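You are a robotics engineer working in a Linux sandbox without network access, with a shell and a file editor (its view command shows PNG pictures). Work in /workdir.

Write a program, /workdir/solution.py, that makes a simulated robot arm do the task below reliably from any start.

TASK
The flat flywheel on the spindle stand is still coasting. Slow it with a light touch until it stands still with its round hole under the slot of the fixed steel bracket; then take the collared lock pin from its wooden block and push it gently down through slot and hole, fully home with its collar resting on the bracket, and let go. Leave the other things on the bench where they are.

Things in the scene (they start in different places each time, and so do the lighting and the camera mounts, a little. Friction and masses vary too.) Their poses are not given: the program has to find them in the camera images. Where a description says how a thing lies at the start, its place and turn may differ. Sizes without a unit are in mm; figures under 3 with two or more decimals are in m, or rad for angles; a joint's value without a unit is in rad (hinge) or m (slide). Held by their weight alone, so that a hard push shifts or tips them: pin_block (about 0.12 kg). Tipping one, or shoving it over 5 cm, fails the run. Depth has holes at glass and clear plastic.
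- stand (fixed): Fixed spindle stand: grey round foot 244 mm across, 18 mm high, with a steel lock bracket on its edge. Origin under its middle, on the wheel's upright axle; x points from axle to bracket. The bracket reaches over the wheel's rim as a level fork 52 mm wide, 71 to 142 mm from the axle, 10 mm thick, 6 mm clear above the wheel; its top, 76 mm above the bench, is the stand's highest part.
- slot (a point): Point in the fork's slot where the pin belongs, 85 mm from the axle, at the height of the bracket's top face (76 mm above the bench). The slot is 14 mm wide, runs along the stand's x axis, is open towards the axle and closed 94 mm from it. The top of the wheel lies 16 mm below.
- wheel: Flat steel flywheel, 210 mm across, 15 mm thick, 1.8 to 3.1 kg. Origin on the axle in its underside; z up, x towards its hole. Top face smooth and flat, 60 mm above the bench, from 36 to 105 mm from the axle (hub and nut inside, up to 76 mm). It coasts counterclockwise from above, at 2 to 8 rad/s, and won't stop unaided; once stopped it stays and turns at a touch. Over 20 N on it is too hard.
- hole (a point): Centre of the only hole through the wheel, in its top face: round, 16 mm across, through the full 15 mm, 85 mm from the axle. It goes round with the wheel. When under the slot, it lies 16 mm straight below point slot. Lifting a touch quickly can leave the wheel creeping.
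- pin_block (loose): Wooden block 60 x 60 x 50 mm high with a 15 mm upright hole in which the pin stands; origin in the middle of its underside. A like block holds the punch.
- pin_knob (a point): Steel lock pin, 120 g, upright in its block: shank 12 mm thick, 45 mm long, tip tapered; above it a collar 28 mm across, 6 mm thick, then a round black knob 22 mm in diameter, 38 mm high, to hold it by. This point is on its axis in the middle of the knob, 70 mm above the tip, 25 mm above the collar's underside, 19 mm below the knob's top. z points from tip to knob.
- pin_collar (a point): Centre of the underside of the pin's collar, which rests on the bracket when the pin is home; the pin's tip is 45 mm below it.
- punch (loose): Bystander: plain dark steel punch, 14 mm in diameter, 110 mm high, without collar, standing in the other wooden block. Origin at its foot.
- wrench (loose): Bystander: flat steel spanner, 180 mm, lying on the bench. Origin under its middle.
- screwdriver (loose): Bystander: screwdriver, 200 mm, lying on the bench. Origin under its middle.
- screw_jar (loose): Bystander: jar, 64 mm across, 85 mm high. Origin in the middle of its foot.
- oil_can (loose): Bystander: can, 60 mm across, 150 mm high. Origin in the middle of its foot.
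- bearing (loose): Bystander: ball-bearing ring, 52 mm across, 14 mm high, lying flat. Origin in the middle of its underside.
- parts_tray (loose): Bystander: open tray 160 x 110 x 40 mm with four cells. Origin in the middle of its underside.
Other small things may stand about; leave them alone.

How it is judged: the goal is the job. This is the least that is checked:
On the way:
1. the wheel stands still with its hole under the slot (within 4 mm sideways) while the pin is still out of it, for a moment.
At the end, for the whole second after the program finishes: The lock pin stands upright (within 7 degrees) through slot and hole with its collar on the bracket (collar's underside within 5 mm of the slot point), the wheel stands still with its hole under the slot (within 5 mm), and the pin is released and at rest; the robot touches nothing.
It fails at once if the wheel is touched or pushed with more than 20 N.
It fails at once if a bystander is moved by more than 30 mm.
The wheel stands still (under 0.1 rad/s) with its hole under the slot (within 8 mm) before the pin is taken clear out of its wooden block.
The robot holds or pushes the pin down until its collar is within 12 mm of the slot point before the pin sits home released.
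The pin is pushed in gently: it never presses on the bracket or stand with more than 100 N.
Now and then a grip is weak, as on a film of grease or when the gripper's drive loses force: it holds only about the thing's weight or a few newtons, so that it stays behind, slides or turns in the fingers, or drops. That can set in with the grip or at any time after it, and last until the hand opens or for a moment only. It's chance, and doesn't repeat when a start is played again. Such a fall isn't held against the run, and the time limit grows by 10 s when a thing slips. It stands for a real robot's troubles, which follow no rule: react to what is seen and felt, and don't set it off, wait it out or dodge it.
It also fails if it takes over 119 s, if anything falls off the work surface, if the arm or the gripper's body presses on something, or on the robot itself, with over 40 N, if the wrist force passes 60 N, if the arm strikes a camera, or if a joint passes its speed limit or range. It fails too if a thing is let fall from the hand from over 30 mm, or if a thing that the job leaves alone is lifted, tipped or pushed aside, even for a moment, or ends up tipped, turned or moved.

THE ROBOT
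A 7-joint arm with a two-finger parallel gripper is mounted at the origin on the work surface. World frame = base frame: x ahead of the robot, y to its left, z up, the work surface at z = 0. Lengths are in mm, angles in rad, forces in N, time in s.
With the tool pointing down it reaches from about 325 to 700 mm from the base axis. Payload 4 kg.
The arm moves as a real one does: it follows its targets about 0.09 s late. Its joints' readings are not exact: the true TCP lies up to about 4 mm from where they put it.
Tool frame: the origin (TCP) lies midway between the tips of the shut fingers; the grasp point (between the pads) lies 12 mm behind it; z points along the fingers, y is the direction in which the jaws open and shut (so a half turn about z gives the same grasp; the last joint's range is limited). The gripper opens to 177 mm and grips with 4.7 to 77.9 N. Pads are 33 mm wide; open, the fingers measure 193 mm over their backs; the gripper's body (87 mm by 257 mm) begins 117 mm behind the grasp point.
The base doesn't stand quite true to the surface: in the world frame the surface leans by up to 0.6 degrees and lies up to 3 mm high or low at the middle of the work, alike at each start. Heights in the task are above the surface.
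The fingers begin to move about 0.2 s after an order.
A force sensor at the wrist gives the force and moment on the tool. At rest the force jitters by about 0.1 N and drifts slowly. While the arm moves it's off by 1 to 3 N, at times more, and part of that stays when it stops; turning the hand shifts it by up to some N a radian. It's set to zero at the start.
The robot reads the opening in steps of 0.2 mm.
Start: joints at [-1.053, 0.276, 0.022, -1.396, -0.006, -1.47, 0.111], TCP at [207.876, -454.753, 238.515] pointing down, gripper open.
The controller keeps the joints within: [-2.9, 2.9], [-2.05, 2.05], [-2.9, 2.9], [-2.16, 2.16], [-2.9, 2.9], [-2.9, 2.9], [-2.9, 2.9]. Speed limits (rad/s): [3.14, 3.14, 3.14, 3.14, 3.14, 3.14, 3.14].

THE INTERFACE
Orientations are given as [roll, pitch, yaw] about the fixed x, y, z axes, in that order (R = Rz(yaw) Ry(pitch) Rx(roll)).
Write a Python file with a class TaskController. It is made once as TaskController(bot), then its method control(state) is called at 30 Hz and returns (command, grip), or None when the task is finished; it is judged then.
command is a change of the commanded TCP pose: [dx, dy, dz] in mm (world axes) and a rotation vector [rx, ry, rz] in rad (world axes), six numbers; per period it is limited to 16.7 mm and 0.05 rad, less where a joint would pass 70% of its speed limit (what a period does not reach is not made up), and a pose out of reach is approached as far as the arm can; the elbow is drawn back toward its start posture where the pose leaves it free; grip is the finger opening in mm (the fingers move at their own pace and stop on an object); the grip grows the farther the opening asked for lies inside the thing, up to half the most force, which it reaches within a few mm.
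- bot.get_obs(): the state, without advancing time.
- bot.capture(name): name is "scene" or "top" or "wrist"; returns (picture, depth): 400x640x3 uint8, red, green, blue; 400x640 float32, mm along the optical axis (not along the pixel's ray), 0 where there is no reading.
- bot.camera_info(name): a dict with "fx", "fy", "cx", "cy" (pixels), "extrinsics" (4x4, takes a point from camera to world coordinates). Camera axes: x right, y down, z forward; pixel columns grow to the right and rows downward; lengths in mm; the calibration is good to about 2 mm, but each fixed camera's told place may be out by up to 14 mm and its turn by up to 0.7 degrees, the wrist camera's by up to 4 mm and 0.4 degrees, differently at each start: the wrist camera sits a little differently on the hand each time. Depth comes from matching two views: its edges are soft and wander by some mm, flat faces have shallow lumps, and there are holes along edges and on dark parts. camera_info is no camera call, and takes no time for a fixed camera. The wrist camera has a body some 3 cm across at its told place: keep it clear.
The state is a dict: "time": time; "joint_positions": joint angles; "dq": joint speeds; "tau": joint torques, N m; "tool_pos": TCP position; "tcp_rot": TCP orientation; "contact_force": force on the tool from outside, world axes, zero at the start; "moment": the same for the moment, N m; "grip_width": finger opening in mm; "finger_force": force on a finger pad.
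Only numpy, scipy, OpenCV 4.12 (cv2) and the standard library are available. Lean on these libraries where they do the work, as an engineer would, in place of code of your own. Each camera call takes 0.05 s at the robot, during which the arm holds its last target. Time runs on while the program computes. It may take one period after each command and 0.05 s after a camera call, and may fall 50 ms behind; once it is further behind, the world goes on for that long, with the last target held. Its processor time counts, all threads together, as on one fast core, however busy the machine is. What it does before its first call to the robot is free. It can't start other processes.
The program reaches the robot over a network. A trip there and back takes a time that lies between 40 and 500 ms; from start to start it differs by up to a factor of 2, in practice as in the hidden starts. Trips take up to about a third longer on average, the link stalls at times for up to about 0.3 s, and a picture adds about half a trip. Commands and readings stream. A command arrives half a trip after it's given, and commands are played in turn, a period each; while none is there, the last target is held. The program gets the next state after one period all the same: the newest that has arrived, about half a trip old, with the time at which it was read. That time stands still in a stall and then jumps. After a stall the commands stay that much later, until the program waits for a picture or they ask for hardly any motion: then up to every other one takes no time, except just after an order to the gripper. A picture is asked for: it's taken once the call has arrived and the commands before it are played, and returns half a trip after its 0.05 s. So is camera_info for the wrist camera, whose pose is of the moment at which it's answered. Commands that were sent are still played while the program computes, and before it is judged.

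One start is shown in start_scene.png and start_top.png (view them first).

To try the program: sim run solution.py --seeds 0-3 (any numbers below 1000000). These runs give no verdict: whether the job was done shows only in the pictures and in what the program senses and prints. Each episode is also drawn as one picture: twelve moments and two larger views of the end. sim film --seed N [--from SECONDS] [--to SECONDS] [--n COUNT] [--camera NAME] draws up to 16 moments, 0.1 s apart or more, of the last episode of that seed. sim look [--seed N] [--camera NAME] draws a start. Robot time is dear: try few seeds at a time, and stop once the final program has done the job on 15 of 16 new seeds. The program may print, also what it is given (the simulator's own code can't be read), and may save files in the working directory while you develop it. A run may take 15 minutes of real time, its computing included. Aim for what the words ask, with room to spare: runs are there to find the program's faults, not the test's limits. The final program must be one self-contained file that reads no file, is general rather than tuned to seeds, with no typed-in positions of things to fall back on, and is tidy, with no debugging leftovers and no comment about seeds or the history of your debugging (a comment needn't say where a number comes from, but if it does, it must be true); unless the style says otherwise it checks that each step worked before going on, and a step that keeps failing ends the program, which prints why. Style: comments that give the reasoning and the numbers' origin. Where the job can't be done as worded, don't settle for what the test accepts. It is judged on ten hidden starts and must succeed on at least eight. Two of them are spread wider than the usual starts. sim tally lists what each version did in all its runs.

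View /workdir/start_scene.png

View /workdir/start_top.png

```bash
cd /workdir; ls -la; sim --help; sim run --help; sim film --help; sim look --help; nproc; python3 -c "import matplotlib; print(matplotlib.__version__)"
```

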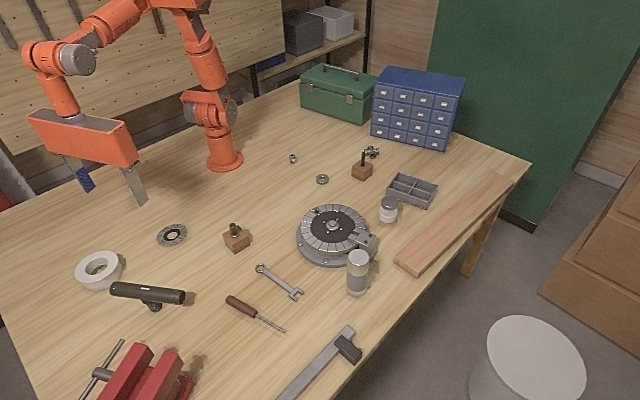

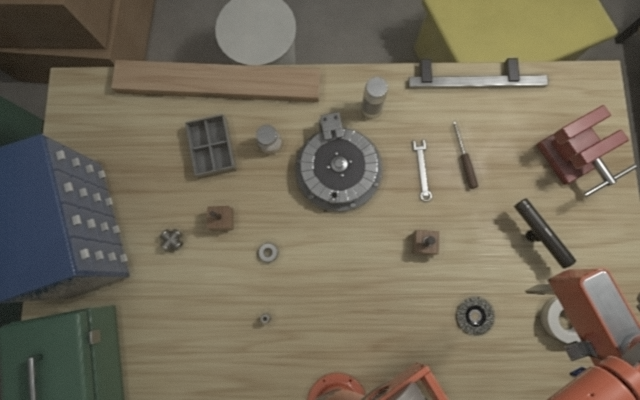

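```text
total 728
drwxr-xr-x  3 agent agent   4096 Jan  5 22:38 .
drwxr-xr-x 23 root  root    4096 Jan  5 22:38 ..
drwxr-xr-x  2 agent agent   4096 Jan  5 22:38 pics
-rw-r--r--  1 agent agent 408017 Jan  1  1970 start_scene.png
-rw-r--r--  1 agent agent 322243 Jan  1  1970 start_top.png
usage: sim [-h] {run,look,film,tally} ...

positional arguments:
  {run,look,film,tally}

options:
  -h, --help            show this help message and exit
usage: sim run [-h] [--seeds SEEDS] [--film] program

positional arguments:
  program

options:
  -h, --help     show this help message and exit
  --seeds SEEDS
  --film
usage: sim film [-h] [--seed SEED] [--from START] [--to STOP] [--n N]
                [--camera CAMERA]

options:
  -h, --help       show this help message and exit
  --seed SEED
  --from START
  --to STOP
  --n N
  --camera CAMERA
usage: sim look [-h] [--seed SEED] [--camera CAMERA]

options:
  -h, --help       show this help message and exit
  --seed SEED
  --camera CAMERA
4
Traceback (most recent call last):
  File "<string>", line 1, in <module>
    import matplotlib; print(matplotlib.__version__)
    ^^^^^^^^^^^^^^^^^
ModuleNotFoundError: No module named 'matplotlib'
```

```bash
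cd /workdir; mkdir -p d; cat > p0.py <<'E'
import numpy as np, pickle, time, os
class TaskController:
    def __init__(s,bot):
        s.bot=bot; s.n=0
    def control(s,st):
        b=s.bot; o={'st':st}
        print(st)
        for c in ('top','scene','wrist'):
            t0=b.get_obs()['time']
            o[c]=b.capture(c); t1=b.get_obs()['time']; o[c+'_i']=b.camera_info(c); print(c,t0,t1,b.get_obs()['time'],o[c+'_i'])
        k=0
        while os.path.exists(f'/workdir/d/s{k}.pk'):k+=1
        pickle.dump(o,open(f'/workdir/d/s{k}.pk','wb')); print('saved',k)
        return None
E
time sim run p0.py --seeds 0-7 | cut -c1-900; ls d pics; sim look --seed 0 --camera wrist
```

```text
seed 0: ran (2.41 s)
  peaks (forces smoothed over 0.04 s; joint_speed as a share of its limit): {'wrist_N': 0.06, 'joint_speed': 0.0}
  printed:
    {'time': 0.0, 'joint_positions': array([-1.0547877 ,  0.27982061,  0.02600688, -1.39633749, -0.00595751,
           -1.46791034,  0.11179434]), 'dq': array([-0.00428724, -0.00154021, -0.00317897,  0.00046401,  0.00120861,
            0.00500548,  0.0005531 ]), 'tau': array([ 3.00185472e-01, -2.16825151e+01, -8.08440147e-01,  1.54015793e+01,
           -1.65878783e+00,  1.39039992e-02,  4.82875955e-03]), 'tool_pos': array([ 209.07267606, -455.14629714,  236.29056286]), 'tcp_rot': array([-3.14060901e+00,  2.50877588e-03, -1.14095753e+00]), 'contact_force': array([0., 0., 0.]), 'moment': array([-0.00208955, -0.0013516 , -0.00314301]), 'finger_force': 0.0, 'grip_width': 177.448}
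    top 0.0 0.2083 0.2083 {'fx': 430.7128081335, 'fy': 430.7128081335, 'cx': 322.99285145725423, 'cy': 199.44250300664305, 'extrinsics': array([[ 1.71326278e-02, -9.80700230e-01,  1.94765327e-01,
             3.03686131e+02],
           [-9.99838529e-01, -1.78603613e-02, -1.98084046e-03,
             2.72162977e+01],
           [ 5.42118981e-03, -1.94699941e-01, -9.80847870e-01,
             1.20960298e+03],
           [ 0.00000000e+00,  0.00000000e+00,  0.00000000e+00,
             1.00000000e+00]])}
    scene 0.2083 0.55 0.55 {'fx': 361.25347413750876, 'fy': 361.25347413750876, 'cx': 323.75895309420525, 'cy': 203.52243696279737, 'extrinsics': array([[ 7.02881430e-01,  4.74023583e-01, -5.30338890e-01,
             1.17407674e+03],
           [ 7.11306618e-01, -4.67603122e-01,  5.24776348e-01,
            -6.27814940e+02],
           [ 7.68244679e-04, -7.46089112e-01, -6.65845663e-01,
             9.04605889e+02],
           [ 0.00000000e+00,  0.00000000e+00,  0.00000000e+00,
             1.00000000e+00]])}
    wrist 0.55 0.8417 1.0333 {'fx': 416.8106950419923, 'fy': 416.8106950419923, 'cx': 319.08400526374254, 'cy': 196.73629369763572, 'extrinsics': array([[-9.09111610e-01, -4.08602217e-01, -8.09957295e-02,
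             2.47771634e+02],
           [-4.16551138e-01,  8.91239302e-01,  1.79381316e-01,
            -5.09969998e+02],
           [-1.10902620e-03,  1.96816501e-01, -9.80439715e-01,
             4.59539275e+02],
           [ 0.00000000e+00,  0.00000000e+00,  0.00000000e+00,
             1.00000000e+00]])}
    saved 0
seed 1: ran (2.88 s)
  peaks (forces smoothed over 0.04 s; joint_speed as a share of its limit): {'wrist_N': 0.06, 'joint_speed': 0.0}
  printed:
    {'time': 0.0, 'joint_positions': array([-1.05478328,  0.27982465,  0.02600073, -1.39634188, -0.00595627,
           -1.46789867,  0.11178562]), 'dq': array([-0.00379171, -0.00028173,  0.00328625,  0.00339557,  0.00163398,
            0.00243326,  0.00152394]), 'tau': array([ 3.00866316e-01, -2.16774490e+01, -8.06004677e-01,  1.54076100e+01,
           -1.65427499e+00,  1.58497459e-02,  4.74943767e-03]), 'tool_pos': array([ 209.07360042, -455.14829669,  236.28701796]), 'tcp_rot': array([-3.14060898e+00,  2.50555464e-03, -1.14095043e+00]), 'contact_force': array([0., 0., 0.]), 'moment': array([ 0.00310155, -0.00709621,  0.00209949]), 'finger_force': 0.0, 'grip_width': 177.448}
    top 0.0 0.2917 0.2917 {'fx': 430.7128081335, 'fy': 430.7128081335, 'cx': 322.99285145725423, 'cy': 199.44250300664305, 'extrinsics': array([[-1.21210786e-01, -9.71971668e-01,  2.01442353e-01,
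             2.93046181e+02],
           [-9.92621231e-01,  1.19367130e-01, -2.13208954e-02,
             5.08452301e+01],
           [-3.32228917e-03, -2.02540278e-01, -9.79268297e-01,
             1.18511959e+03],
           [ 0.00000000e+00,  0.00000000e+00,  0.00000000e+00,
             1.00000000e+00]])}
    scene 0.2917 0.7083 0.7083 {'fx': 361.25347413750876, 'fy': 361.25347413750876, 'cx': 323.75895309420525, 'cy': 203.52243696279737, 'extrinsics': array([[ 7.20640500e-01,  4.72250779e-01, -5.07598731e-01,
             1.16165740e+03],
           [ 6.93137558e-01, -5.07023926e-01,  5.12334914e-01,
            -6.04749859e+02],
           [-1.54141394e-02, -7.21045033e-01, -6.92716727e-01,
             8.97372528e+02],
           [ 0.00000000e+00,  0.00000000e+00,  0.00000000e+00,
             1.00000000e+00]])}
    wrist 0.7083 1.1667 1.4417 {'fx': 416.8106950419923, 'fy': 416.8106950419923, 'cx': 319.08400526374254, 'cy': 196.73629369763572, 'extrinsics': array([[-9.09112501e-01, -4.08600262e-01, -8.09955985e-02,
             2.47772473e+02],
           [-4.16549195e-01,  8.91240223e-01,  1.79381250e-01,
            -5.09969891e+02],
           [-1.10869050e-03,  1.96816388e-01, -9.80439738e-01,
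             4.59538391e+02],
           [ 0.00000000e+00,  0.00000000e+00,  0.00000000e+00,
             1.00000000e+00]])}
    saved 2
seed 2: ran (2.88 s)
  peaks (forces smoothed over 0.04 s; joint_speed as a share of its limit): {'wrist_N': 0.06, 'joint_speed': 0.0}
  printed:
    {'time': 0.0, 'joint_positions': array([-1.05477734,  0.27982481,  0.02600356, -1.3963379 , -0.00596107,
           -1.46789513,  0.11178856]), 'dq': array([ 0.00121387,  0.00107032,  0.00165828, -0.00200646,  0.00121566,
            0.00070419,  0.00047644]), 'tau': array([ 3.00094077e-01, -2.16820991e+01, -8.13576400e-01,  1.54015241e+01,
           -1.65739991e+00,  1.42478299e-02, -6.51054834e-04]), 'tool_pos': array([ 209.07763238, -455.15026645,  236.28858562]), 'tcp_rot': array([-3.14061213e+00,  2.49776792e-03, -1.14094424e+00]), 'contact_force': array([0., 0., 0.]), 'moment': array([ 0.00078112,  0.00407513, -0.00221947]), 'finger_force': 0.0, 'grip_width': 177.448}
    top 0.0 0.3083 0.3083 {'fx': 430.7128081335, 'fy': 430.7128081335, 'cx': 322.99285145725423, 'cy': 199.44250300664305, 'extrinsics': array([[ 1.46545618e-01, -9.68880248e-01,  1.99487961e-01,
             2.97922220e+02],
           [-9.89203893e-01, -1.43494457e-01,  2.97489192e-02,
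             1.83886489e+01],
           [-1.97723586e-04, -2.01693842e-01, -9.79448597e-01,
             1.19537160e+03],
           [ 0.00000000e+00,  0.00000000e+00,  0.00000000e+00,
             1.00000000e+00]])}
    scene 0.3083 0.725 0.725 {'fx': 361.25347413750876, 'fy': 361.25347413750876, 'cx': 323.75895309420525, 'cy': 203.52243696279737, 'extrinsics': array([[ 7.14026438e-01,  4.74575626e-01, -5.14727327e-01,
             1.14397667e+03],
           [ 7.00022713e-01, -4.71760417e-01,  5.36106622e-01,
            -5.95167672e+02],
           [ 1.15951576e-02, -7.43115121e-01, -6.69063128e-01,
             8.91240227e+02],
           [ 0.00000000e+00,  0.00000000e+00,  0.00000000e+00,
             1.00000000e+00]])}
    wrist 0.725 1.1417 1.425 {'fx': 416.8106950419923, 'fy': 416.8106950419923, 'cx': 319.08400526374254, 'cy': 196.73629369763572, 'extrinsics': array([[-9.09112150e-01, -4.08600979e-01, -8.09959212e-02,
             2.47772850e+02],
           [-4.16549961e-01,  8.91239794e-01,  1.79381603e-01,
            -5.09969826e+02],
           [-1.10871034e-03,  1.96816842e-01, -9.80439647e-01,
             4.59538001e+02],
           [ 0.00000000e+00,  0.00000000e+00,  0.00000000e+00,
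             1.00000000e+00]])}
    saved 3
seed 3: ran (2.44 s)
  peaks (forces smoothed over 0.04 s; joint_speed as a share of its limit): {'wrist_N': 0.06, 'joint_speed': 0.0}
  printed:
    {'time': 0.0, 'joint_positions': array([-1.05478162,  0.27982401,  0.02599916, -1.3963384 , -0.00595033,
           -1.467901  ,  0.11178995]), 'dq': array([-5.54979912e-04,  1.73911998e-03, -1.04124379e-03, -1.21746065e-03,
           -4.26098612e-04, -2.20082262e-03,  3.45306955e-05]), 'tau': array([ 3.05237514e-01, -2.16799357e+01, -8.10931432e-01,  1.53968974e+01,
           -1.65753162e+00,  1.71883355e-02,  5.80675947e-03]), 'tool_pos': array([ 209.0758648 , -455.14747117,  236.28837532]), 'tcp_rot': array([-3.14060338e+00,  2.50439342e-03, -1.14095524e+00]), 'contact_force': array([0., 0., 0.]), 'moment': array([-0.00206422, -0.00286964, -0.00438817]), 'finger_force': 0.0, 'grip_width': 177.448}
    top 0.0 0.2333 0.2333 {'fx': 430.7128081335, 'fy': 430.7128081335, 'cx': 322.99285145725423, 'cy': 199.44250300664305, 'extrinsics': array([[ 1.41420614e-02, -9.87909460e-01,  1.54385558e-01,
             3.26524607e+02],
           [-9.99899588e-01, -1.41119974e-02,  1.29070111e-03,
             1.41574975e+01],
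           [ 9.03592750e-04, -1.54388309e-01, -9.88009835e-01,
             1.22551435e+03],
           [ 0.00000000e+00,  0.00000000e+00,  0.00000000e+00,
             1.00000000e+00]])}
    scene 0.2333 0.5417 0.5417 {'fx': 361.25347413750876, 'fy': 361.25347413750876, 'cx': 323.75895309420525, 'cy': 203.52243696279737, 'extrinsics': array([[ 7.01236988e-01,  4.77840620e-01, -5.29088867e-01,
             1.16375892e+03],
           [ 7.12873650e-01, -4.79153053e-01,  5.12077641e-01,
            -5.92784559e+02],
           [-8.82304855e-03, -7.36261294e-01, -6.76639830e-01,
             8.91323335e+02],
           [ 0.00000000e+00,  0.00000000e+00,  0.00000000e+00,
             1.00000000e+00]])}
    wrist 0.5417 0.85 1.0417 {'fx': 416.8106950419923, 'fy': 416.8106950419923, 'cx': 319.08400526374254, 'cy': 196.73629369763572, 'extrinsics': array([[-9.09111633e-01, -4.08602209e-01, -8.09955204e-02,
             2.47772594e+02],
           [-4.16551087e-01,  8.91239192e-01,  1.79381977e-01,
            -5.09970202e+02],
           [-1.10948979e-03,  1.96817014e-01, -9.80439612e-01,
             4.59538414e+02],
           [ 0.00000000e+00,  0.00000000e+00,  0.00000000e+00,
             1.00000000e+00]])}
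    saved 1
seed 4: ran (2.77 s)
  peaks (forces smoothed over 0.04 s; joint_speed as a share of its limit): {'wrist_N': 0.06, 'joint_speed': 0.0}
  printed:
    {'time': 0.0, 'joint_positions': array([-1.05478224,  0.27982484,  0.02600232, -1.39633486, -0.00595535,
           -1.4679013 ,  0.11178037]), 'dq': array([-1.87831200e-03, -1.64160189e-03, -1.92822522e-03,  1.26321338e-03,
            8.73571177e-04, -8.17767786e-04,  2.57445230e-05]), 'tau': array([ 3.01912144e-01, -2.16861992e+01, -8.12782759e-01,  1.54024532e+01,
           -1.65983626e+00,  2.09172794e-02, -1.87832280e-03]), 'tool_pos': array([ 209.07612549, -455.14936854,  236.28944514]), 'tcp_rot': array([-3.14060715e+00,  2.50150994e-03, -1.14094275e+00]), 'contact_force': array([0., 0., 0.]), 'moment': array([ 0.00815067, -0.00585415,  0.00875289]), 'finger_force': 0.0, 'grip_width': 177.448}
    top 0.0 0.2917 0.2917 {'fx': 430.7128081335, 'fy': 430.7128081335, 'cx': 322.99285145725423, 'cy': 199.44250300664305, 'extrinsics': array([[-3.63464061e-02, -9.80254103e-01,  1.94372919e-01,
             3.10215616e+02],
           [-9.99332948e-01,  3.63428590e-02, -3.58550219e-03,
             2.18178523e+01],
           [-3.54936434e-03, -1.94373582e-01, -9.80921155e-01,
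             1.20471751e+03],
           [ 0.00000000e+00,  0.00000000e+00,  0.00000000e+00,
             1.00000000e+00]])}
    scene 0.2917 0.6917 0.6917 {'fx': 361.25347413750876, 'fy': 361.25347413750876, 'cx': 323.75895309420525, 'cy': 203.52243696279737, 'extrinsics': array([[ 6.67157487e-01,  4.86254263e-01, -5.64320547e-01,
             1.18790994e+03],
           [ 7.44894250e-01, -4.29601506e-01,  5.10465574e-01,
            -6.06012820e+02],
           [ 5.78310454e-03, -7.60920060e-01, -6.48819865e-01,
             8.94081119e+02],
           [ 0.00000000e+00,  0.00000000e+00,  0.00000000e+00,
             1.00000000e+00]])}
    wrist 0.6917 1.0583 1.3417 {'fx': 416.8106950419923, 'fy': 416.8106950419923, 'cx': 319.08400526374254, 'cy': 196.73629369763572, 'extrinsics': array([[-9.09112084e-01, -4.08601179e-01, -8.09956463e-02,
             2.47773448e+02],
           [-4.16550104e-01,  8.91239844e-01,  1.79381023e-01,
            -5.09969231e+02],
           [-1.10875048e-03,  1.96816201e-01, -9.80439776e-01,
             4.59538291e+02],
           [ 0.00000000e+00,  0.00000000e+00,  0.00000000e+00,
             1.00000000e+00]])}
    saved 4
seed 5: ran (3.12 s)
  peaks (forces smoothed over 0.04 s; joint_speed as a share of its limit): {'wrist_N': 0.06, 'joint_speed': 0.0}
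  printed:
    {'time': 0.0, 'joint_positions': array([-1.05478129,  0.27982016,  0.02600117, -1.39634513, -0.00595451,
           -1.46790684,  0.11177904]), 'dq': array([-0.00256065, -0.00314063,  0.00065797,  0.00041119,  0.0010676 ,
           -0.00441289, -0.00193898]), 'tau': array([ 3.04025212e-01, -2.16874296e+01, -8.08139576e-01,  1.53945655e+01,
           -1.66075046e+00,  1.29896661e-02,  6.89616827e-03]), 'tool_pos': array([ 209.07294148, -455.1435287 ,  236.28795331]), 'tcp_rot': array([-3.14060799e+00,  2.51262689e-03, -1.14094158e+00]), 'contact_force': array([0., 0., 0.]), 'moment': array([-0.00068882,  0.00184377,  0.00295558]), 'finger_force': 0.0, 'grip_width': 177.448}
    top 0.0 0.475 0.475 {'fx': 430.7128081335, 'fy': 430.7128081335, 'cx': 322.99285145725423, 'cy': 199.44250300664305, 'extrinsics': array([[-1.21985184e-02, -9.82218766e-01,  1.87343247e-01,
             3.01209228e+02],
           [-9.99890580e-01,  1.04141541e-02, -1.05058821e-02,
             2.80817500e+01],
           [ 8.36805314e-03, -1.87450904e-01, -9.82238329e-01,
             1.21514688e+03],
           [ 0.00000000e+00,  0.00000000e+00,  0.00000000e+00,
             1.00000000e+00]])}
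    scene 0.475 0.925 0.925 {'fx': 361.25347413750876, 'fy': 361.25347413750876, 'cx': 323.75895309420525, 'cy': 203.52243696279737, 'extrinsics': array([[ 6.94474863e-01,  4.74880256e-01, -5.40549172e-01,
             1.19004654e+03],
           [ 7.19428165e-01, -4.70098778e-01,  5.11302509e-01,
            -6.03159461e+02],
           [-1.13040389e-02, -7.43973038e-01, -6.68114015e-01,
             8.97295865e+02],
           [ 0.00000000e+00,  0.00000000e+00,  0.00000000e+00,
             1.00000000e+00]])}
    wrist 0.925 1.4083 1.6667 {'fx': 416.8106950419923, 'fy': 416.8106950419923, 'cx': 319.08400526374254, 'cy': 196.73629369763572, 'extrinsics': array([[-9.09111972e-01, -4.08601503e-01, -8.09952678e-02,
             2.47772289e+02],
           [-4.16550347e-01,  8.91239661e-01,  1.79381367e-01,
            -5.09970263e+02],
           [-1.10930104e-03,  1.96816355e-01, -9.80439744e-01,
             4.59538621e+02],
           [ 0.00000000e+00,  0.00000000e+00,  0.00000000e+00,
             1.00000000e+00]])}
    saved 5
seed 6: ran (2.68 s)
  peaks (forces smoothed over 0.04 s; joint_speed as a share of its limit): {'wrist_N': 0.06, 'joint_speed': 0.0}
  printed:
    {'time': 0.0, 'joint_positions': array([-1.05478809,  0.27981944,  0.02600101, -1.39634029, -0.00596254,
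           -1.46789589,  0.11178667]), 'dq': array([-0.00067515, -0.00190688, -0.00145388,  0.00151387,  0.00026361,
           -0.0010248 ,  0.00034666]), 'tau': array([ 3.06208463e-01, -2.16777115e+01, -8.08223942e-01,  1.54024882e+01,
           -1.66298905e+00,  1.68446577e-02,  1.21236848e-03]), 'tool_pos': array([ 209.07038239, -455.15203877,  236.29052663]), 'tcp_rot': array([-3.14061417e+00,  2.49533001e-03, -1.14095539e+00]), 'contact_force': array([0., 0., 0.]), 'moment': array([0.00358584, 0.00130492, 0.00166313]), 'finger_force': 0.0, 'grip_width': 177.448}
    top 0.0 0.2417 0.2417 {'fx': 430.7128081335, 'fy': 430.7128081335, 'cx': 322.99285145725423, 'cy': 199.44250300664305, 'extrinsics': array([[-1.61212377e-02, -9.75802410e-01,  2.18059081e-01,
             2.89324356e+02],
           [-9.99781840e-01,  1.28350683e-02, -1.64782415e-02,
             3.41910204e+01],
           [ 1.32807046e-02, -2.18277159e-01, -9.75796446e-01,
             1.18794588e+03],
           [ 0.00000000e+00,  0.00000000e+00,  0.00000000e+00,
             1.00000000e+00]])}
    scene 0.2417 0.5667 0.5667 {'fx': 361.25347413750876, 'fy': 361.25347413750876, 'cx': 323.75895309420525, 'cy': 203.52243696279737, 'extrinsics': array([[ 6.73284308e-01,  5.06304517e-01, -5.38835760e-01,
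             1.17803142e+03],
           [ 7.39305897e-01, -4.50422232e-01,  5.00546305e-01,
            -5.93106917e+02],
           [ 1.07252495e-02, -7.35374428e-01, -6.77576136e-01,
             9.08318840e+02],
           [ 0.00000000e+00,  0.00000000e+00,  0.00000000e+00,
             1.00000000e+00]])}
    wrist 0.5667 0.9 1.2833 {'fx': 416.8106950419923, 'fy': 416.8106950419923, 'cx': 319.08400526374254, 'cy': 196.73629369763572, 'extrinsics': array([[-9.09112365e-01, -4.08600487e-01, -8.09959838e-02,
             2.47772218e+02],
           [-4.16549491e-01,  8.91239990e-01,  1.79381722e-01,
            -5.09970125e+02],
           [-1.10859902e-03,  1.96816977e-01, -9.80439620e-01,
             4.59538240e+02],
           [ 0.00000000e+00,  0.00000000e+00,  0.00000000e+00,
             1.00000000e+00]])}
    saved 6
seed 7: ran (3.01 s)
  peaks (forces smoothed over 0.04 s; joint_speed as a share of its limit): {'wrist_N': 0.06, 'joint_speed': 0.0}
  printed:
    {'time': 0.0, 'joint_positions': array([-1.05478648,  0.27982499,  0.02600007, -1.39634682, -0.00595531,
           -1.46790541,  0.11178644]), 'dq': array([-0.00074515,  0.00016068,  0.00240839, -0.00147807,  0.00082264,
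            0.00118677, -0.00124325]), 'tau': array([ 3.10580657e-01, -2.16856120e+01, -8.16649689e-01,  1.54071763e+01,
           -1.66020875e+00,  8.45739932e-03,  5.20110896e-03]), 'tool_pos': array([ 209.06972609, -455.14479892,  236.28498547]), 'tcp_rot': array([-3.14060955e+00,  2.51759451e-03, -1.14095513e+00]), 'contact_force': array([0., 0., 0.]), 'moment': array([-0.00437714,  0.0029313 ,  0.00794108]), 'finger_force': 0.0, 'grip_width': 177.448}
    top 0.0 0.3083 0.3083 {'fx': 430.7128081335, 'fy': 430.7128081335, 'cx': 322.99285145725423, 'cy': 199.44250300664305, 'extrinsics': array([[ 1.11305224e-01, -9.68907352e-01,  2.20974413e-01,
             2.77350547e+02],
           [-9.93740321e-01, -1.10651917e-01,  1.53729731e-02,
             2.61019892e+01],
           [ 9.55625568e-03, -2.21302276e-01, -9.75158439e-01,
             1.19519575e+03],
           [ 0.00000000e+00,  0.00000000e+00,  0.00000000e+00,
             1.00000000e+00]])}
    scene 0.3083 0.7833 0.7833 {'fx': 361.25347413750876, 'fy': 361.25347413750876, 'cx': 323.75895309420525, 'cy': 203.52243696279737, 'extrinsics': array([[ 7.36757740e-01,  4.38072958e-01, -5.15053508e-01,
             1.14505165e+03],
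           [ 6.75569176e-01, -5.08671502e-01,  5.33722391e-01,
            -6.13107549e+02],
           [-2.81836948e-02, -7.41178377e-01, -6.70716254e-01,
             8.76011314e+02],
           [ 0.00000000e+00,  0.00000000e+00,  0.00000000e+00,
             1.00000000e+00]])}
    wrist 0.7833 1.275 1.5583 {'fx': 416.8106950419923, 'fy': 416.8106950419923, 'cx': 319.08400526374254, 'cy': 196.73629369763572, 'extrinsics': array([[-9.09111510e-01, -4.08602535e-01, -8.09952521e-02,
             2.47775634e+02],
           [-4.16551355e-01,  8.91239217e-01,  1.79381236e-01,
            -5.09969205e+02],
           [-1.10948245e-03,  1.96816228e-01, -9.80439769e-01,
             4.59537092e+02],
           [ 0.00000000e+00,  0.00000000e+00,  0.00000000e+00,
             1.00000000e+00]])}
    saved 7
8 run
d:
s0.pk
s1.pk
s2.pk
s3.pk
s4.pk
s5.pk
s6.pk
s7.pk

pics:
picture: /workdir/pics/look_1.png

real	0m14.433s
user	0m0.023s
sys	0m0.006s
```

```bash
cd /workdir; cat > v0.py <<'E'
import pickle,numpy as np,cv2
from scipy.spatial.transform import Rotation as Ro
O=[pickle.load(open(f'd/s{k}.pk','rb')) for k in range(8)]
def cloud(d,i):
    v,u=np.mgrid[:400,:640]; P=np.dstack([(u-i['cx'])/i['fx']*d,(v-i['cy'])/i['fy']*d,d]); E=i['extrinsics']; return P@E[:3,:3].T+E[:3,3]
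def grid(L,n): return np.vstack([np.hstack(L[i:i+n]) for i in range(0,len(L),n)])
cv2.imwrite('a.png',grid([o['top'][0][...,::-1] for o in O]+[O[0]['wrist'][0][...,::-1]],3))
def hm(o,c):
    h=cv2.applyColorMap(np.clip((cloud(o[c][1],o[c+'_i'])[...,2]+20)*1.6,0,255).astype('u1'),cv2.COLORMAP_TURBO);h[o[c][1]==0]=0;return h
cv2.imwrite('b.png',grid([hm(o,'top') for o in O]+[hm(O[0],'wrist')],3))
o=O[0];T=np.eye(4);T[:3,:3]=Ro.from_euler('xyz',o['st']['tcp_rot']).as_matrix();T[:3,3]=o['st']['tool_pos']
print((np.linalg.inv(T)@o['wrist_i']['extrinsics']).round(4))
cv2.imwrite('c.png',cv2.resize(o['scene'][0][30:300,:400,::-1],None,fx=4,fy=4,interpolation=cv2.INTER_CUBIC))
E
python3 v0.py
```

View /workdir/a.png

View /workdir/b.png

View /workdir/c.png

```text
[[-2.000000e-04 -9.809000e-01 -1.944000e-01  6.540310e+01]
 [ 1.000000e+00 -2.000000e-04 -2.000000e-04 -1.255200e+01]
 [ 1.000000e-04 -1.944000e-01  9.809000e-01 -2.234013e+02]
 [ 0.000000e+00  0.000000e+00  0.000000e+00  1.000000e+00]]
```

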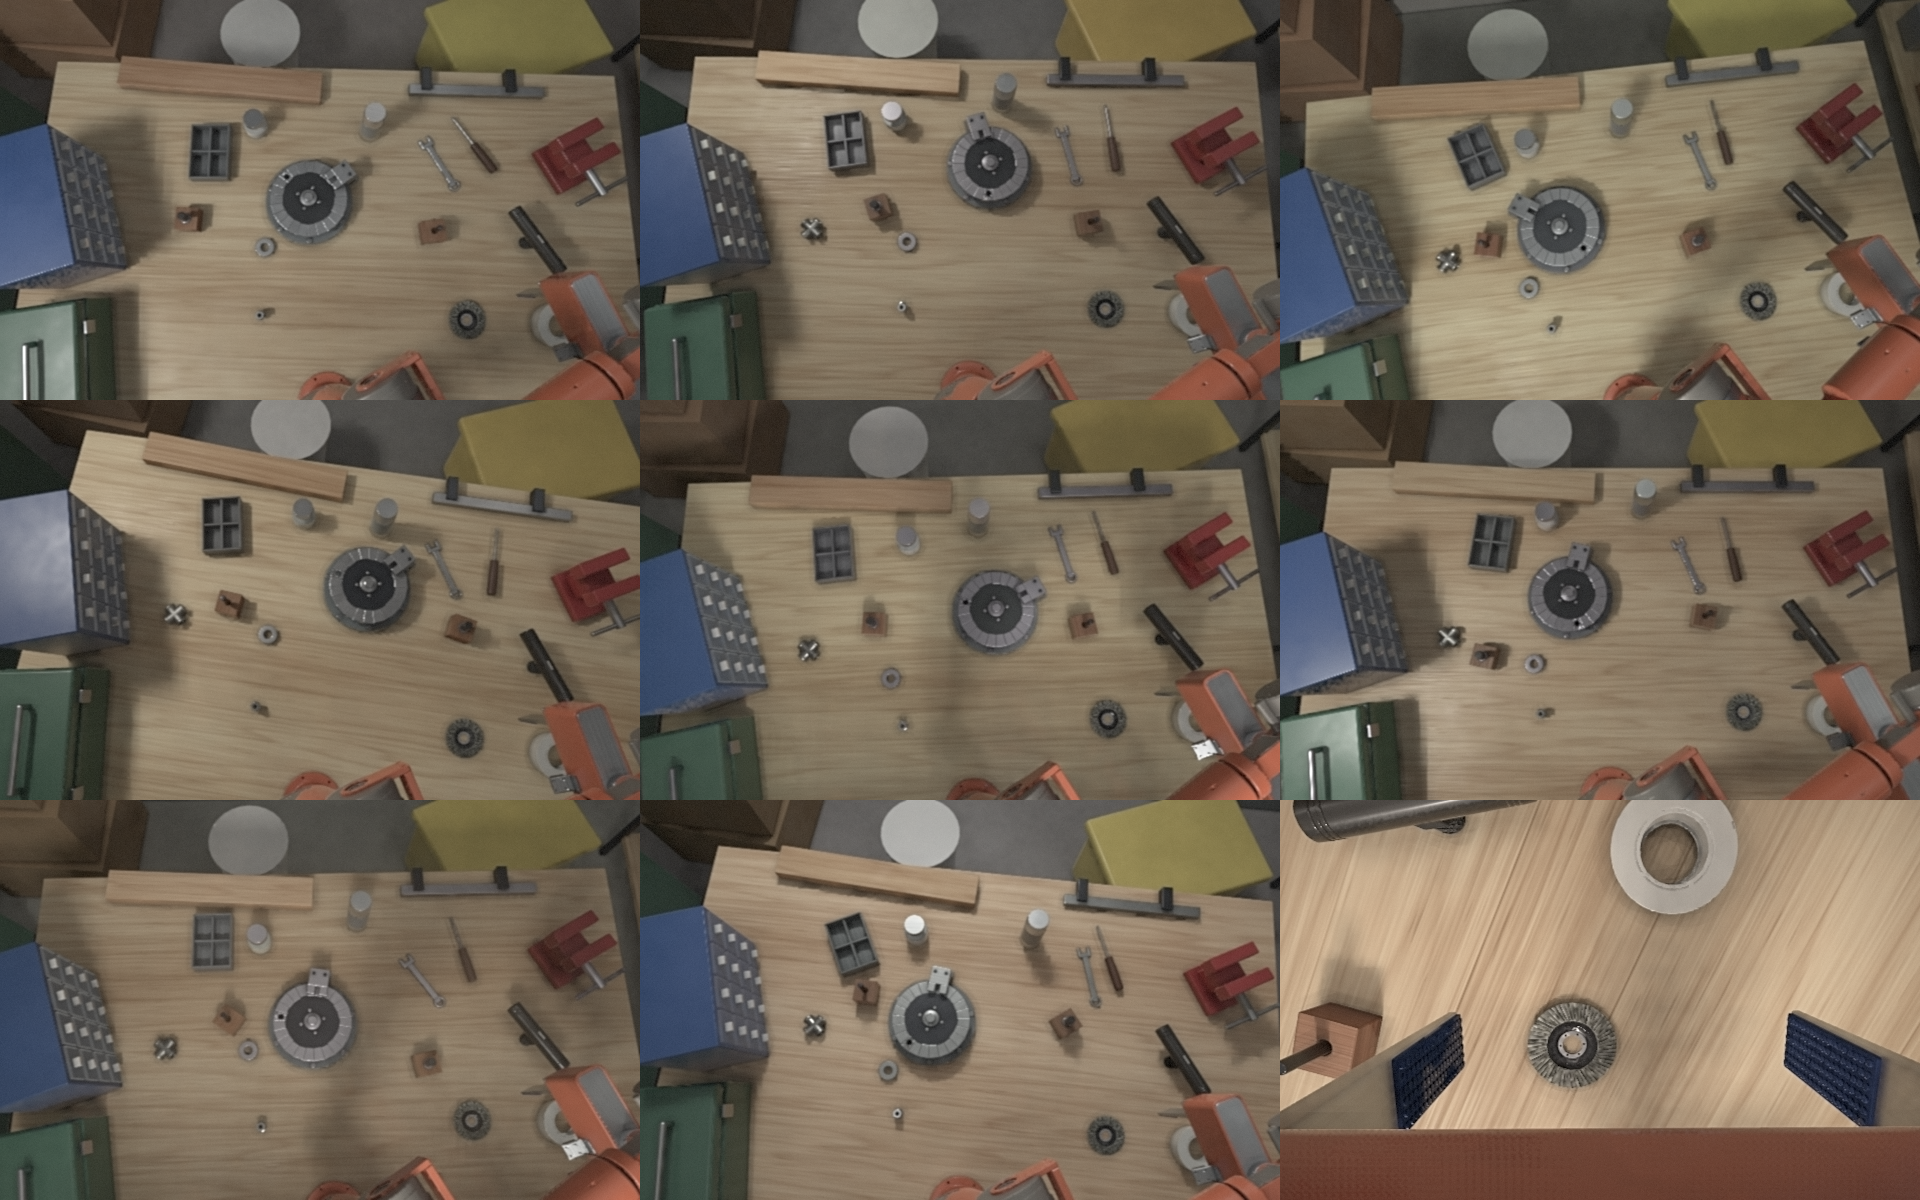

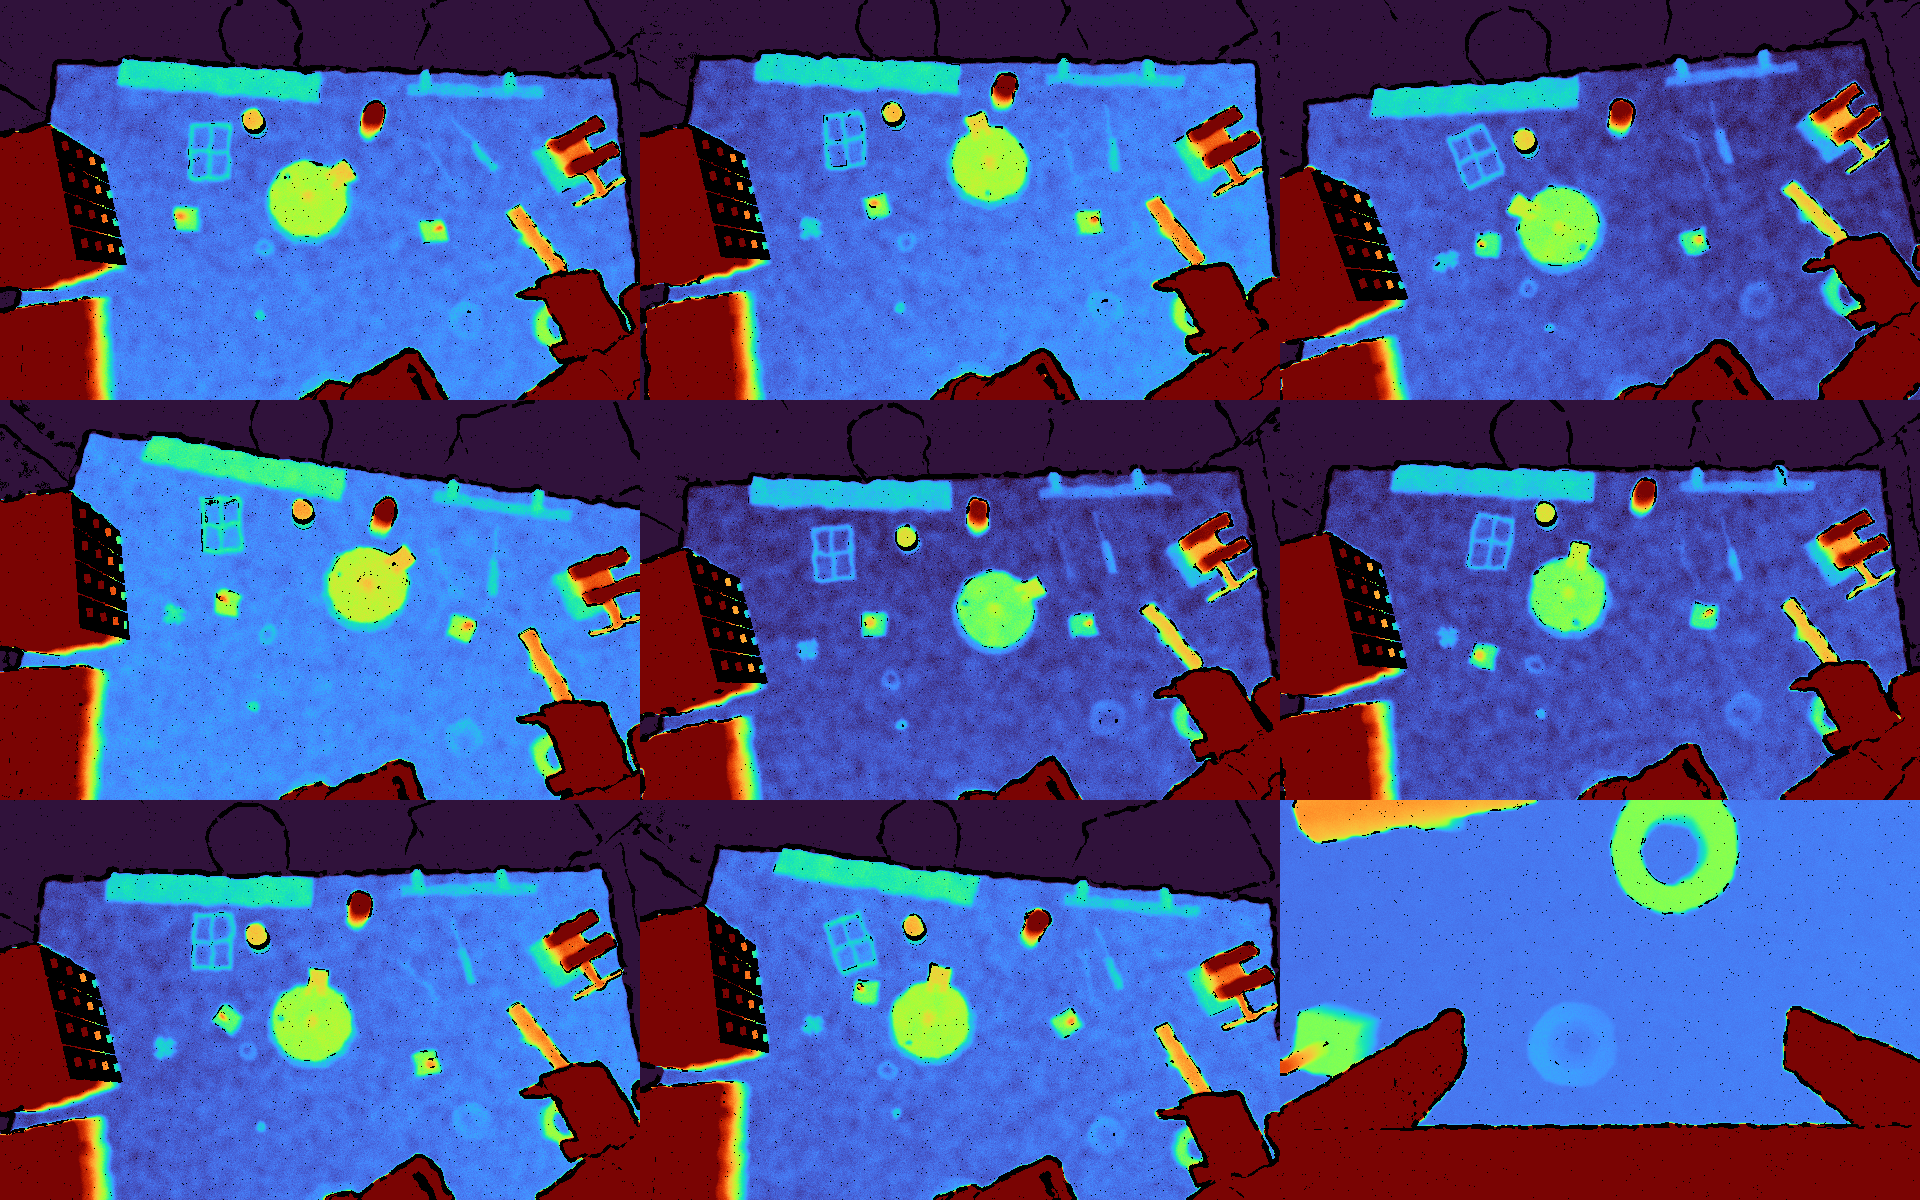

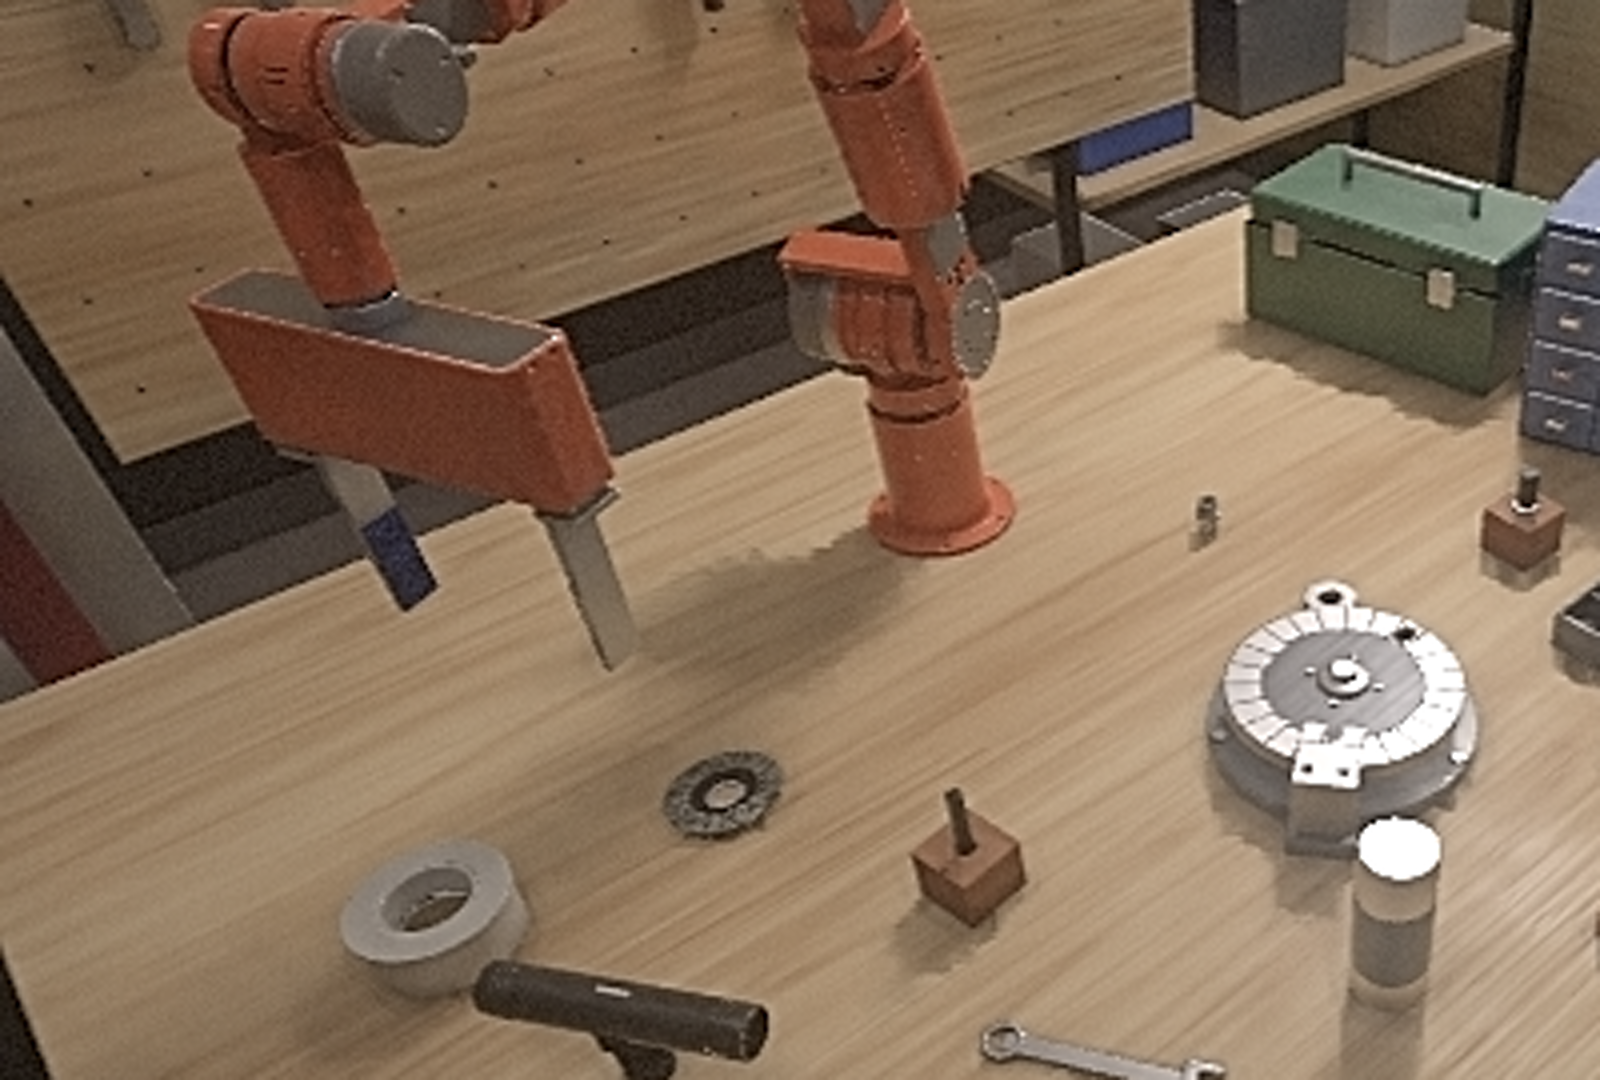

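```bash
cd /workdir; cat > base.py <<'E'
import numpy as np, cv2
from scipy import ndimage, optimize
from scipy.spatial.transform import Rotation as Rot
DT=1/30
def unit(a): return np.array([np.cos(a),np.sin(a)])
def wrap(a): return (a+np.pi)%(2*np.pi)-np.pi
def down(yaw): return Rot.from_euler('xyz',[np.pi,0,yaw])
class View:
    def __init__(s,rgb,depth,info,pose=None):
        s.rgb,s.depth=rgb,depth; s.f=np.array([info['fx'],info['fy']]); s.c=np.array([info['cx'],info['cy']])
        pose=info['extrinsics'] if pose is None else pose
        s.R,s.t=pose[:3,:3],pose[:3,3]
    def cloud(s):
        v,u=np.mgrid[:400,:640]; d=np.where(s.depth>0,s.depth,np.nan)
        return np.dstack([(u-s.c[0])/s.f[0]*d,(v-s.c[1])/s.f[1]*d,d])@s.R.T+s.t
    def project(s,P):
        q=(P-s.t)@s.R; return q[...,:2]/q[...,2:]*s.f+s.c
def survey(view):
    P=view.cloud(); ok=np.isfinite(P[...,2]); p=P[ok]; col=view.rgb[ok].astype(float)
    near=(np.hypot(p[:,0],p[:,1])<820)&(p[:,0]>150); p,col=p[near],col[near]
    b=p[np.abs(p[:,2])<35][::7]; A=np.c_[b[:,:2],np.ones(len(b))]; keep=np.ones(len(b),bool)
    for tol in (15,8,5,4):
        k=np.linalg.lstsq(A[keep],b[keep,2],rcond=None)[0]; keep=np.abs(A@k-b[:,2])<tol
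    h=p[:,2]-p[:,:2]@k[:2]-k[2]
    cell=4.;org=np.array([100.,-850]); ij=np.round((p[:,:2]-org)/cell).astype(int)
    m=np.zeros((200,426),np.uint8); s=(h>38)&(h<125); m[ij[s,0],ij[s,1]]=1
    m=cv2.morphologyEx(m,cv2.MORPH_CLOSE,np.ones((3,3),np.uint8)).astype(np.float32)
    def match(r0,r1,r2):
        n=int(r2/cell); r=np.hypot(*np.mgrid[-n:n+1,-n:n+1])*cell; a=r<r0; o=(r>r1)&(r<r2)
        return cv2.filter2D(m,-1,(a/a.sum()-o/o.sum()).astype(np.float32))
    sc=match(104,106,126); c=org+cell*np.array(np.unravel_index(sc.argmax(),sc.shape))
    d=p[:,:2]-c; r=np.hypot(*d.T); s=(r>115)&(r<140)&(h>62)&(h<90); a=np.arctan2(d[s,1],d[s,0])
    n=np.abs(wrap(a[:,None]-a))<.25; a=a[n[n.sum(1).argmax()]]; ang=np.arctan2(np.sin(a).sum(),np.cos(a).sum())
    sb=match(30,44,56); bl=[]
    for i in np.argwhere((sb==ndimage.maximum_filter(sb,15))&(sb>.5)):
        q=org+cell*i; s=(np.hypot(*(p[:,:2]-q).T)<45)&(h>38); cc=np.median(col[s],0)
        if np.median(h[s])<68 and cc[0]>1.25*cc[2] and all(np.hypot(*(q-x))>40 for x in bl): bl.append(p[s,:2].mean(0))
    return c,ang,bl,k,sc.max()
E
cat > v1.py <<'E'
from base import *
import pickle
for k in range(8):
    o=pickle.load(open(f'd/s{k}.pk','rb')); print(survey(View(*o['top'],o['top_i'])))
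E
python3 v1.py
cat base.py - > p1.py <<'E'
import pickle,os
class TaskController:
    def __init__(s,bot):
        s.bot=bot; s.g=s.run(); s.grip=177.; s.log=[]; s.pics={}; s.p=None; s.tag=''
    def control(s,st):
        s.st=st
        if s.p is None: s.p=np.array(st['tool_pos']); s.R=Rot.from_euler('xyz',st['tcp_rot'])
        s.log.append((s.tag,s.p.copy(),st))
        try: return next(s.g),s.grip
        except StopIteration:
            pickle.dump((s.log,s.pics),open(f'/workdir/d/p1_{s.id}.pk','wb')); print(s.id); return None
    def step(s,p,R=None):
        R=s.R if R is None else R
        c=np.r_[p-s.p,(R*s.R.inv()).as_rotvec()]; s.p=np.array(p,float); s.R=R; yield c
    def hold(s,t):
        for _ in range(int(t/DT)): yield np.zeros(6)
    def move(s,p,R=None,v=250,w=.9):
        R=s.R if R is None else R; p0,R0=s.p,s.R; rv=(R*R0.inv()).as_rotvec()
        n=int(max(np.linalg.norm(p-p0)/v,np.linalg.norm(rv)/w,.5)/DT)+1
        for i in range(1,n+1):
            u=i/n;u=u*u*(3-2*u); yield from s.step(p0+(p-p0)*u,Rot.from_rotvec(rv*u)*R0)
    def pic(s,n):
        yield from s.hold(.6)
        s.pics[n]=(s.bot.capture('wrist'),s.bot.camera_info('wrist'),s.bot.get_obs())
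        st=s.pics[n][2]; print(n,st['time'],(st['tool_pos']-s.p).round(2),(Rot.from_euler('xyz',st['tcp_rot'])*s.R.inv()).as_rotvec().round(4),st['contact_force'].round(2),st['joint_positions'].round(2),st['grip_width'],st['finger_force'])
    def run(s):
        c,a,bl,k,_=survey(View(*s.bot.capture('top'),s.bot.camera_info('top'))); s.id=int(c[0]*1000+c[1]+500)
        bl.sort(key=lambda b:b[1]); s.grip=100
        for i,b in enumerate(bl):
            yield from s.move(np.r_[b,200],down(np.arctan2(b[1],b[0])))
            yield from s.move(np.r_[b,135]); yield from s.pic(f'b{i}'); yield from s.move(np.r_[b,200])
        s.grip=0
        yield from s.move(np.r_[c-58*unit(a),180],down(a)); yield from s.pic('w0')
        yield from s.move(np.r_[c-58*unit(a),100]); yield from s.pic('w1')
        v=View(*s.pics['w1'][0],s.pics['w1'][1]); P=v.cloud(); r=np.hypot(P[...,0]-c[0],P[...,1]-c[1]); z=np.nanmedian(P[...,2][(r>45)&(r<90)&(P[...,2]<72)]); 
        m=(abs(P[...,2]-z)<5)&(r<125); c=np.array(cv2.minEnclosingCircle(P[m][:,:2].astype('f4'))[0]); print(z,c)
        yield from s.move(np.r_[c-59*unit(a),z+8]); yield from s.pic('w2')
        f0=s.st['contact_force'].copy(); s.tag='touch'
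        while np.linalg.norm(s.st['contact_force']-f0)<2.5 and s.p[2]>z-8: yield from s.step(s.p-[0,0,1.5*DT])
        s.tag='hold'
        yield from s.hold(4); yield from s.pic('w3');yield from s.pic('w4')
        s.tag='up'
        yield from s.move(s.p+[0,0,4],v=3); yield from s.pic('w5')
E
sim run p1.py --seeds 0-1
```

```text
(array([536.,  70.]), np.float64(-0.959194379270477), [array([ 452.85412876, -273.92727347]), array([474.68030251, 394.72143255])], array([-9.17665220e-03, -2.58580318e-03,  7.79095917e+00]), np.float32(0.8281787))
(array([616., -54.]), np.float64(0.299335976001232), [array([ 452.66747579, -326.47574632]), array([488.72461947, 251.14560326])], array([-0.00792452, -0.00952974,  6.90182783]), np.float32(0.8510005))
(array([472., 150.]), np.float64(1.0189936707605716), [array([ 385.39629051, -198.29345781]), array([443.38718052, 343.8955273 ])], array([-0.006294  ,  0.00758044, -3.88503467]), np.float32(0.8503733))
(array([588., -58.]), np.float64(-0.8161846505899066), [array([483.08705144, 307.28442856]), array([ 506.65581187, -322.24827645])], array([-2.02680477e-03,  5.75087985e-04,  8.92126052e+00]), np.float32(0.8255019))
(array([512., -70.]), np.float64(-1.149097015131529), [array([ 458.9978086 , -303.93231862]), array([482.22268292, 262.72703646])], array([-8.81764776e-03, -1.15537166e-03, -4.13641850e+00]), np.float32(0.88182235))
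(array([544., 114.]), np.float64(-0.2824840685569504), [array([373.03034734, 338.72690459]), array([ 473.97874145, -260.21194639])], array([-4.41946934e-03, -2.84202096e-03, -4.95357049e+00]), np.float32(0.8709773))
(array([484.,  46.]), np.float64(-0.15624599373423195), [array([ 368.81730373, -251.3839865 ]), array([495.07183591, 272.33135653])], array([-1.05143854e-03, -9.73357690e-03,  1.78961924e+00]), np.float32(0.8620137))
(array([472., 126.]), np.float64(-0.09097146892202174), [array([ 504.15690731, -238.78602884]), array([526.65400261, 310.05642878])], array([ 0.0052778 , -0.00337995, -0.53550667]), np.float32(0.8741282))
seed 0: ran (32.57 s, 0.12 s of it while the program computed)
  peaks (forces smoothed over 0.04 s; joint_speed as a share of its limit): {'wrist_N': 5.88, 'joint_speed': 0.27}
  printed:
    b0 3.15 [-1.59  0.62  1.98] [-0.0019 -0.0008 -0.0009] [-1.49 -0.19 -0.43] [-0.55  0.36  0.15 -1.55 -0.06 -1.23  0.15] 100.04 0.0
    b1 8.0417 [-1.7   0.8   2.15] [ 0.0006 -0.0025  0.    ] [-3.36 -2.86 -0.18] [ 0.6   0.54  0.3  -1.28 -0.16 -1.35  0.2 ] 100.04 0.0
    w0 11.5083 [-1.22  0.42  2.23] [-0.0026 -0.0006 -0.0012] [-0.79  0.24 -0.17] [ 0.42  0.36 -0.12 -1.45  0.04 -1.34  1.26] 0.49200000000000005 0.0
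    w1 13.15 [-1.33  0.37  1.69] [-0.003   0.0004 -0.0011] [-0.34  0.13  0.07] [ 0.4   0.41 -0.09 -1.59  0.04 -1.14  1.26] 0.49200000000000005 0.0
    61.47510750931917 [524.94696045  68.79336548]
    w2 14.8083 [-1.38  0.33  1.6 ] [-0.0032  0.0005 -0.001 ] [-0.6   0.12 -0.05] [ 0.39  0.42 -0.07 -1.68  0.03 -1.05  1.28] 0.49200000000000005 0.0
    w3 27.5667 [-0.87  0.23  2.3 ] [-0.0021 -0.001  -0.0006] [-0.15 -0.19  5.85] [ 0.36  0.42 -0.02 -1.7   0.01 -1.02  1.29] 0.49200000000000005 2.9273933378703987
    w4 28.7583 [-0.88  0.23  2.3 ] [-0.0021 -0.001  -0.0006] [-0.16 -0.07  5.82] [ 0.36  0.42 -0.02 -1.7   0.01 -1.02  1.29] 0.49200000000000005 2.9259689757202523
    w5 31.1917 [-3.91 -1.99 -1.61] [-0.0064  0.0072 -0.0013] [ 0.83 -0.75  5.09] [ 0.36  0.42 -0.02 -1.7   0.01 -1.03  1.29] 0.49200000000000005 2.5724304018092425
    536570
seed 1: ran (32.42 s, 0.17 s of it while the program computed)
  peaks (forces smoothed over 0.04 s; joint_speed as a share of its limit): {'wrist_N': 6.43, 'joint_speed': 0.42}
  printed:
    b0 3.4667 [-1.22  0.42  2.18] [-0.0022 -0.0017 -0.0009] [0.67 1.32 0.12] [-0.46  0.17  0.13 -1.81 -0.03 -1.16  0.15] 100.04 0.0
    b1 8.0583 [-1.5   0.65  2.19] [ 0.0006 -0.0026 -0.0003] [0.12 3.17 0.34] [ 0.55  0.41  0.3  -1.47 -0.12 -1.27  0.2 ] 100.04 0.0
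    w0 10.95 [-1.43  0.33  2.21] [ 0.0016 -0.002  -0.0009] [-0.19  3.73  0.15] [ 0.3   0.19  0.05 -1.66 -0.01 -1.29 -0.67] 0.49200000000000005 0.0
    w1 12.85 [-1.9   0.16  1.78] [ 0.0012 -0.001  -0.0011] [-0.43  3.5   0.42] [ 0.34  0.26  0.01 -1.8  -0.   -1.08 -0.67] 0.49200000000000005 0.0
    60.155773533346974 [472.05151367 132.41223145]
    w2 14.8333 [-1.76  0.25  1.93] [ 0.0014 -0.0013 -0.001 ] [-0.54  3.7  -0.11] [ 0.32  0.3  -0.02 -1.85  0.01 -0.99 -0.72] 0.49200000000000005 0.0
    w3 27.075 [-0.83  0.97  2.39] [ 0.0017 -0.0035 -0.0003] [0.75 4.11 5.93] [ 0.35  0.32 -0.06 -1.86  0.02 -0.97 -0.74] 0.49200000000000005 2.912869609972404
    w4 28.35 [-1.    1.08  2.39] [ 0.0015 -0.0032  0.    ] [0.63 3.86 6.15] [ 0.35  0.32 -0.06 -1.86  0.02 -0.97 -0.74] 0.49200000000000005 2.9794731653601048
    w5 31.0 [-1.37  0.18  2.23] [ 0.0015 -0.0018 -0.0014] [-0.39  3.78 -0.08] [ 0.35  0.31 -0.06 -1.85  0.02 -0.98 -0.74] 0.49200000000000005 0.0
    472650
seed 0 drawn, picture: /workdir/pics/film_10_0.png
seed 1 drawn, picture: /workdir/pics/film_10_1.png
2 run
```

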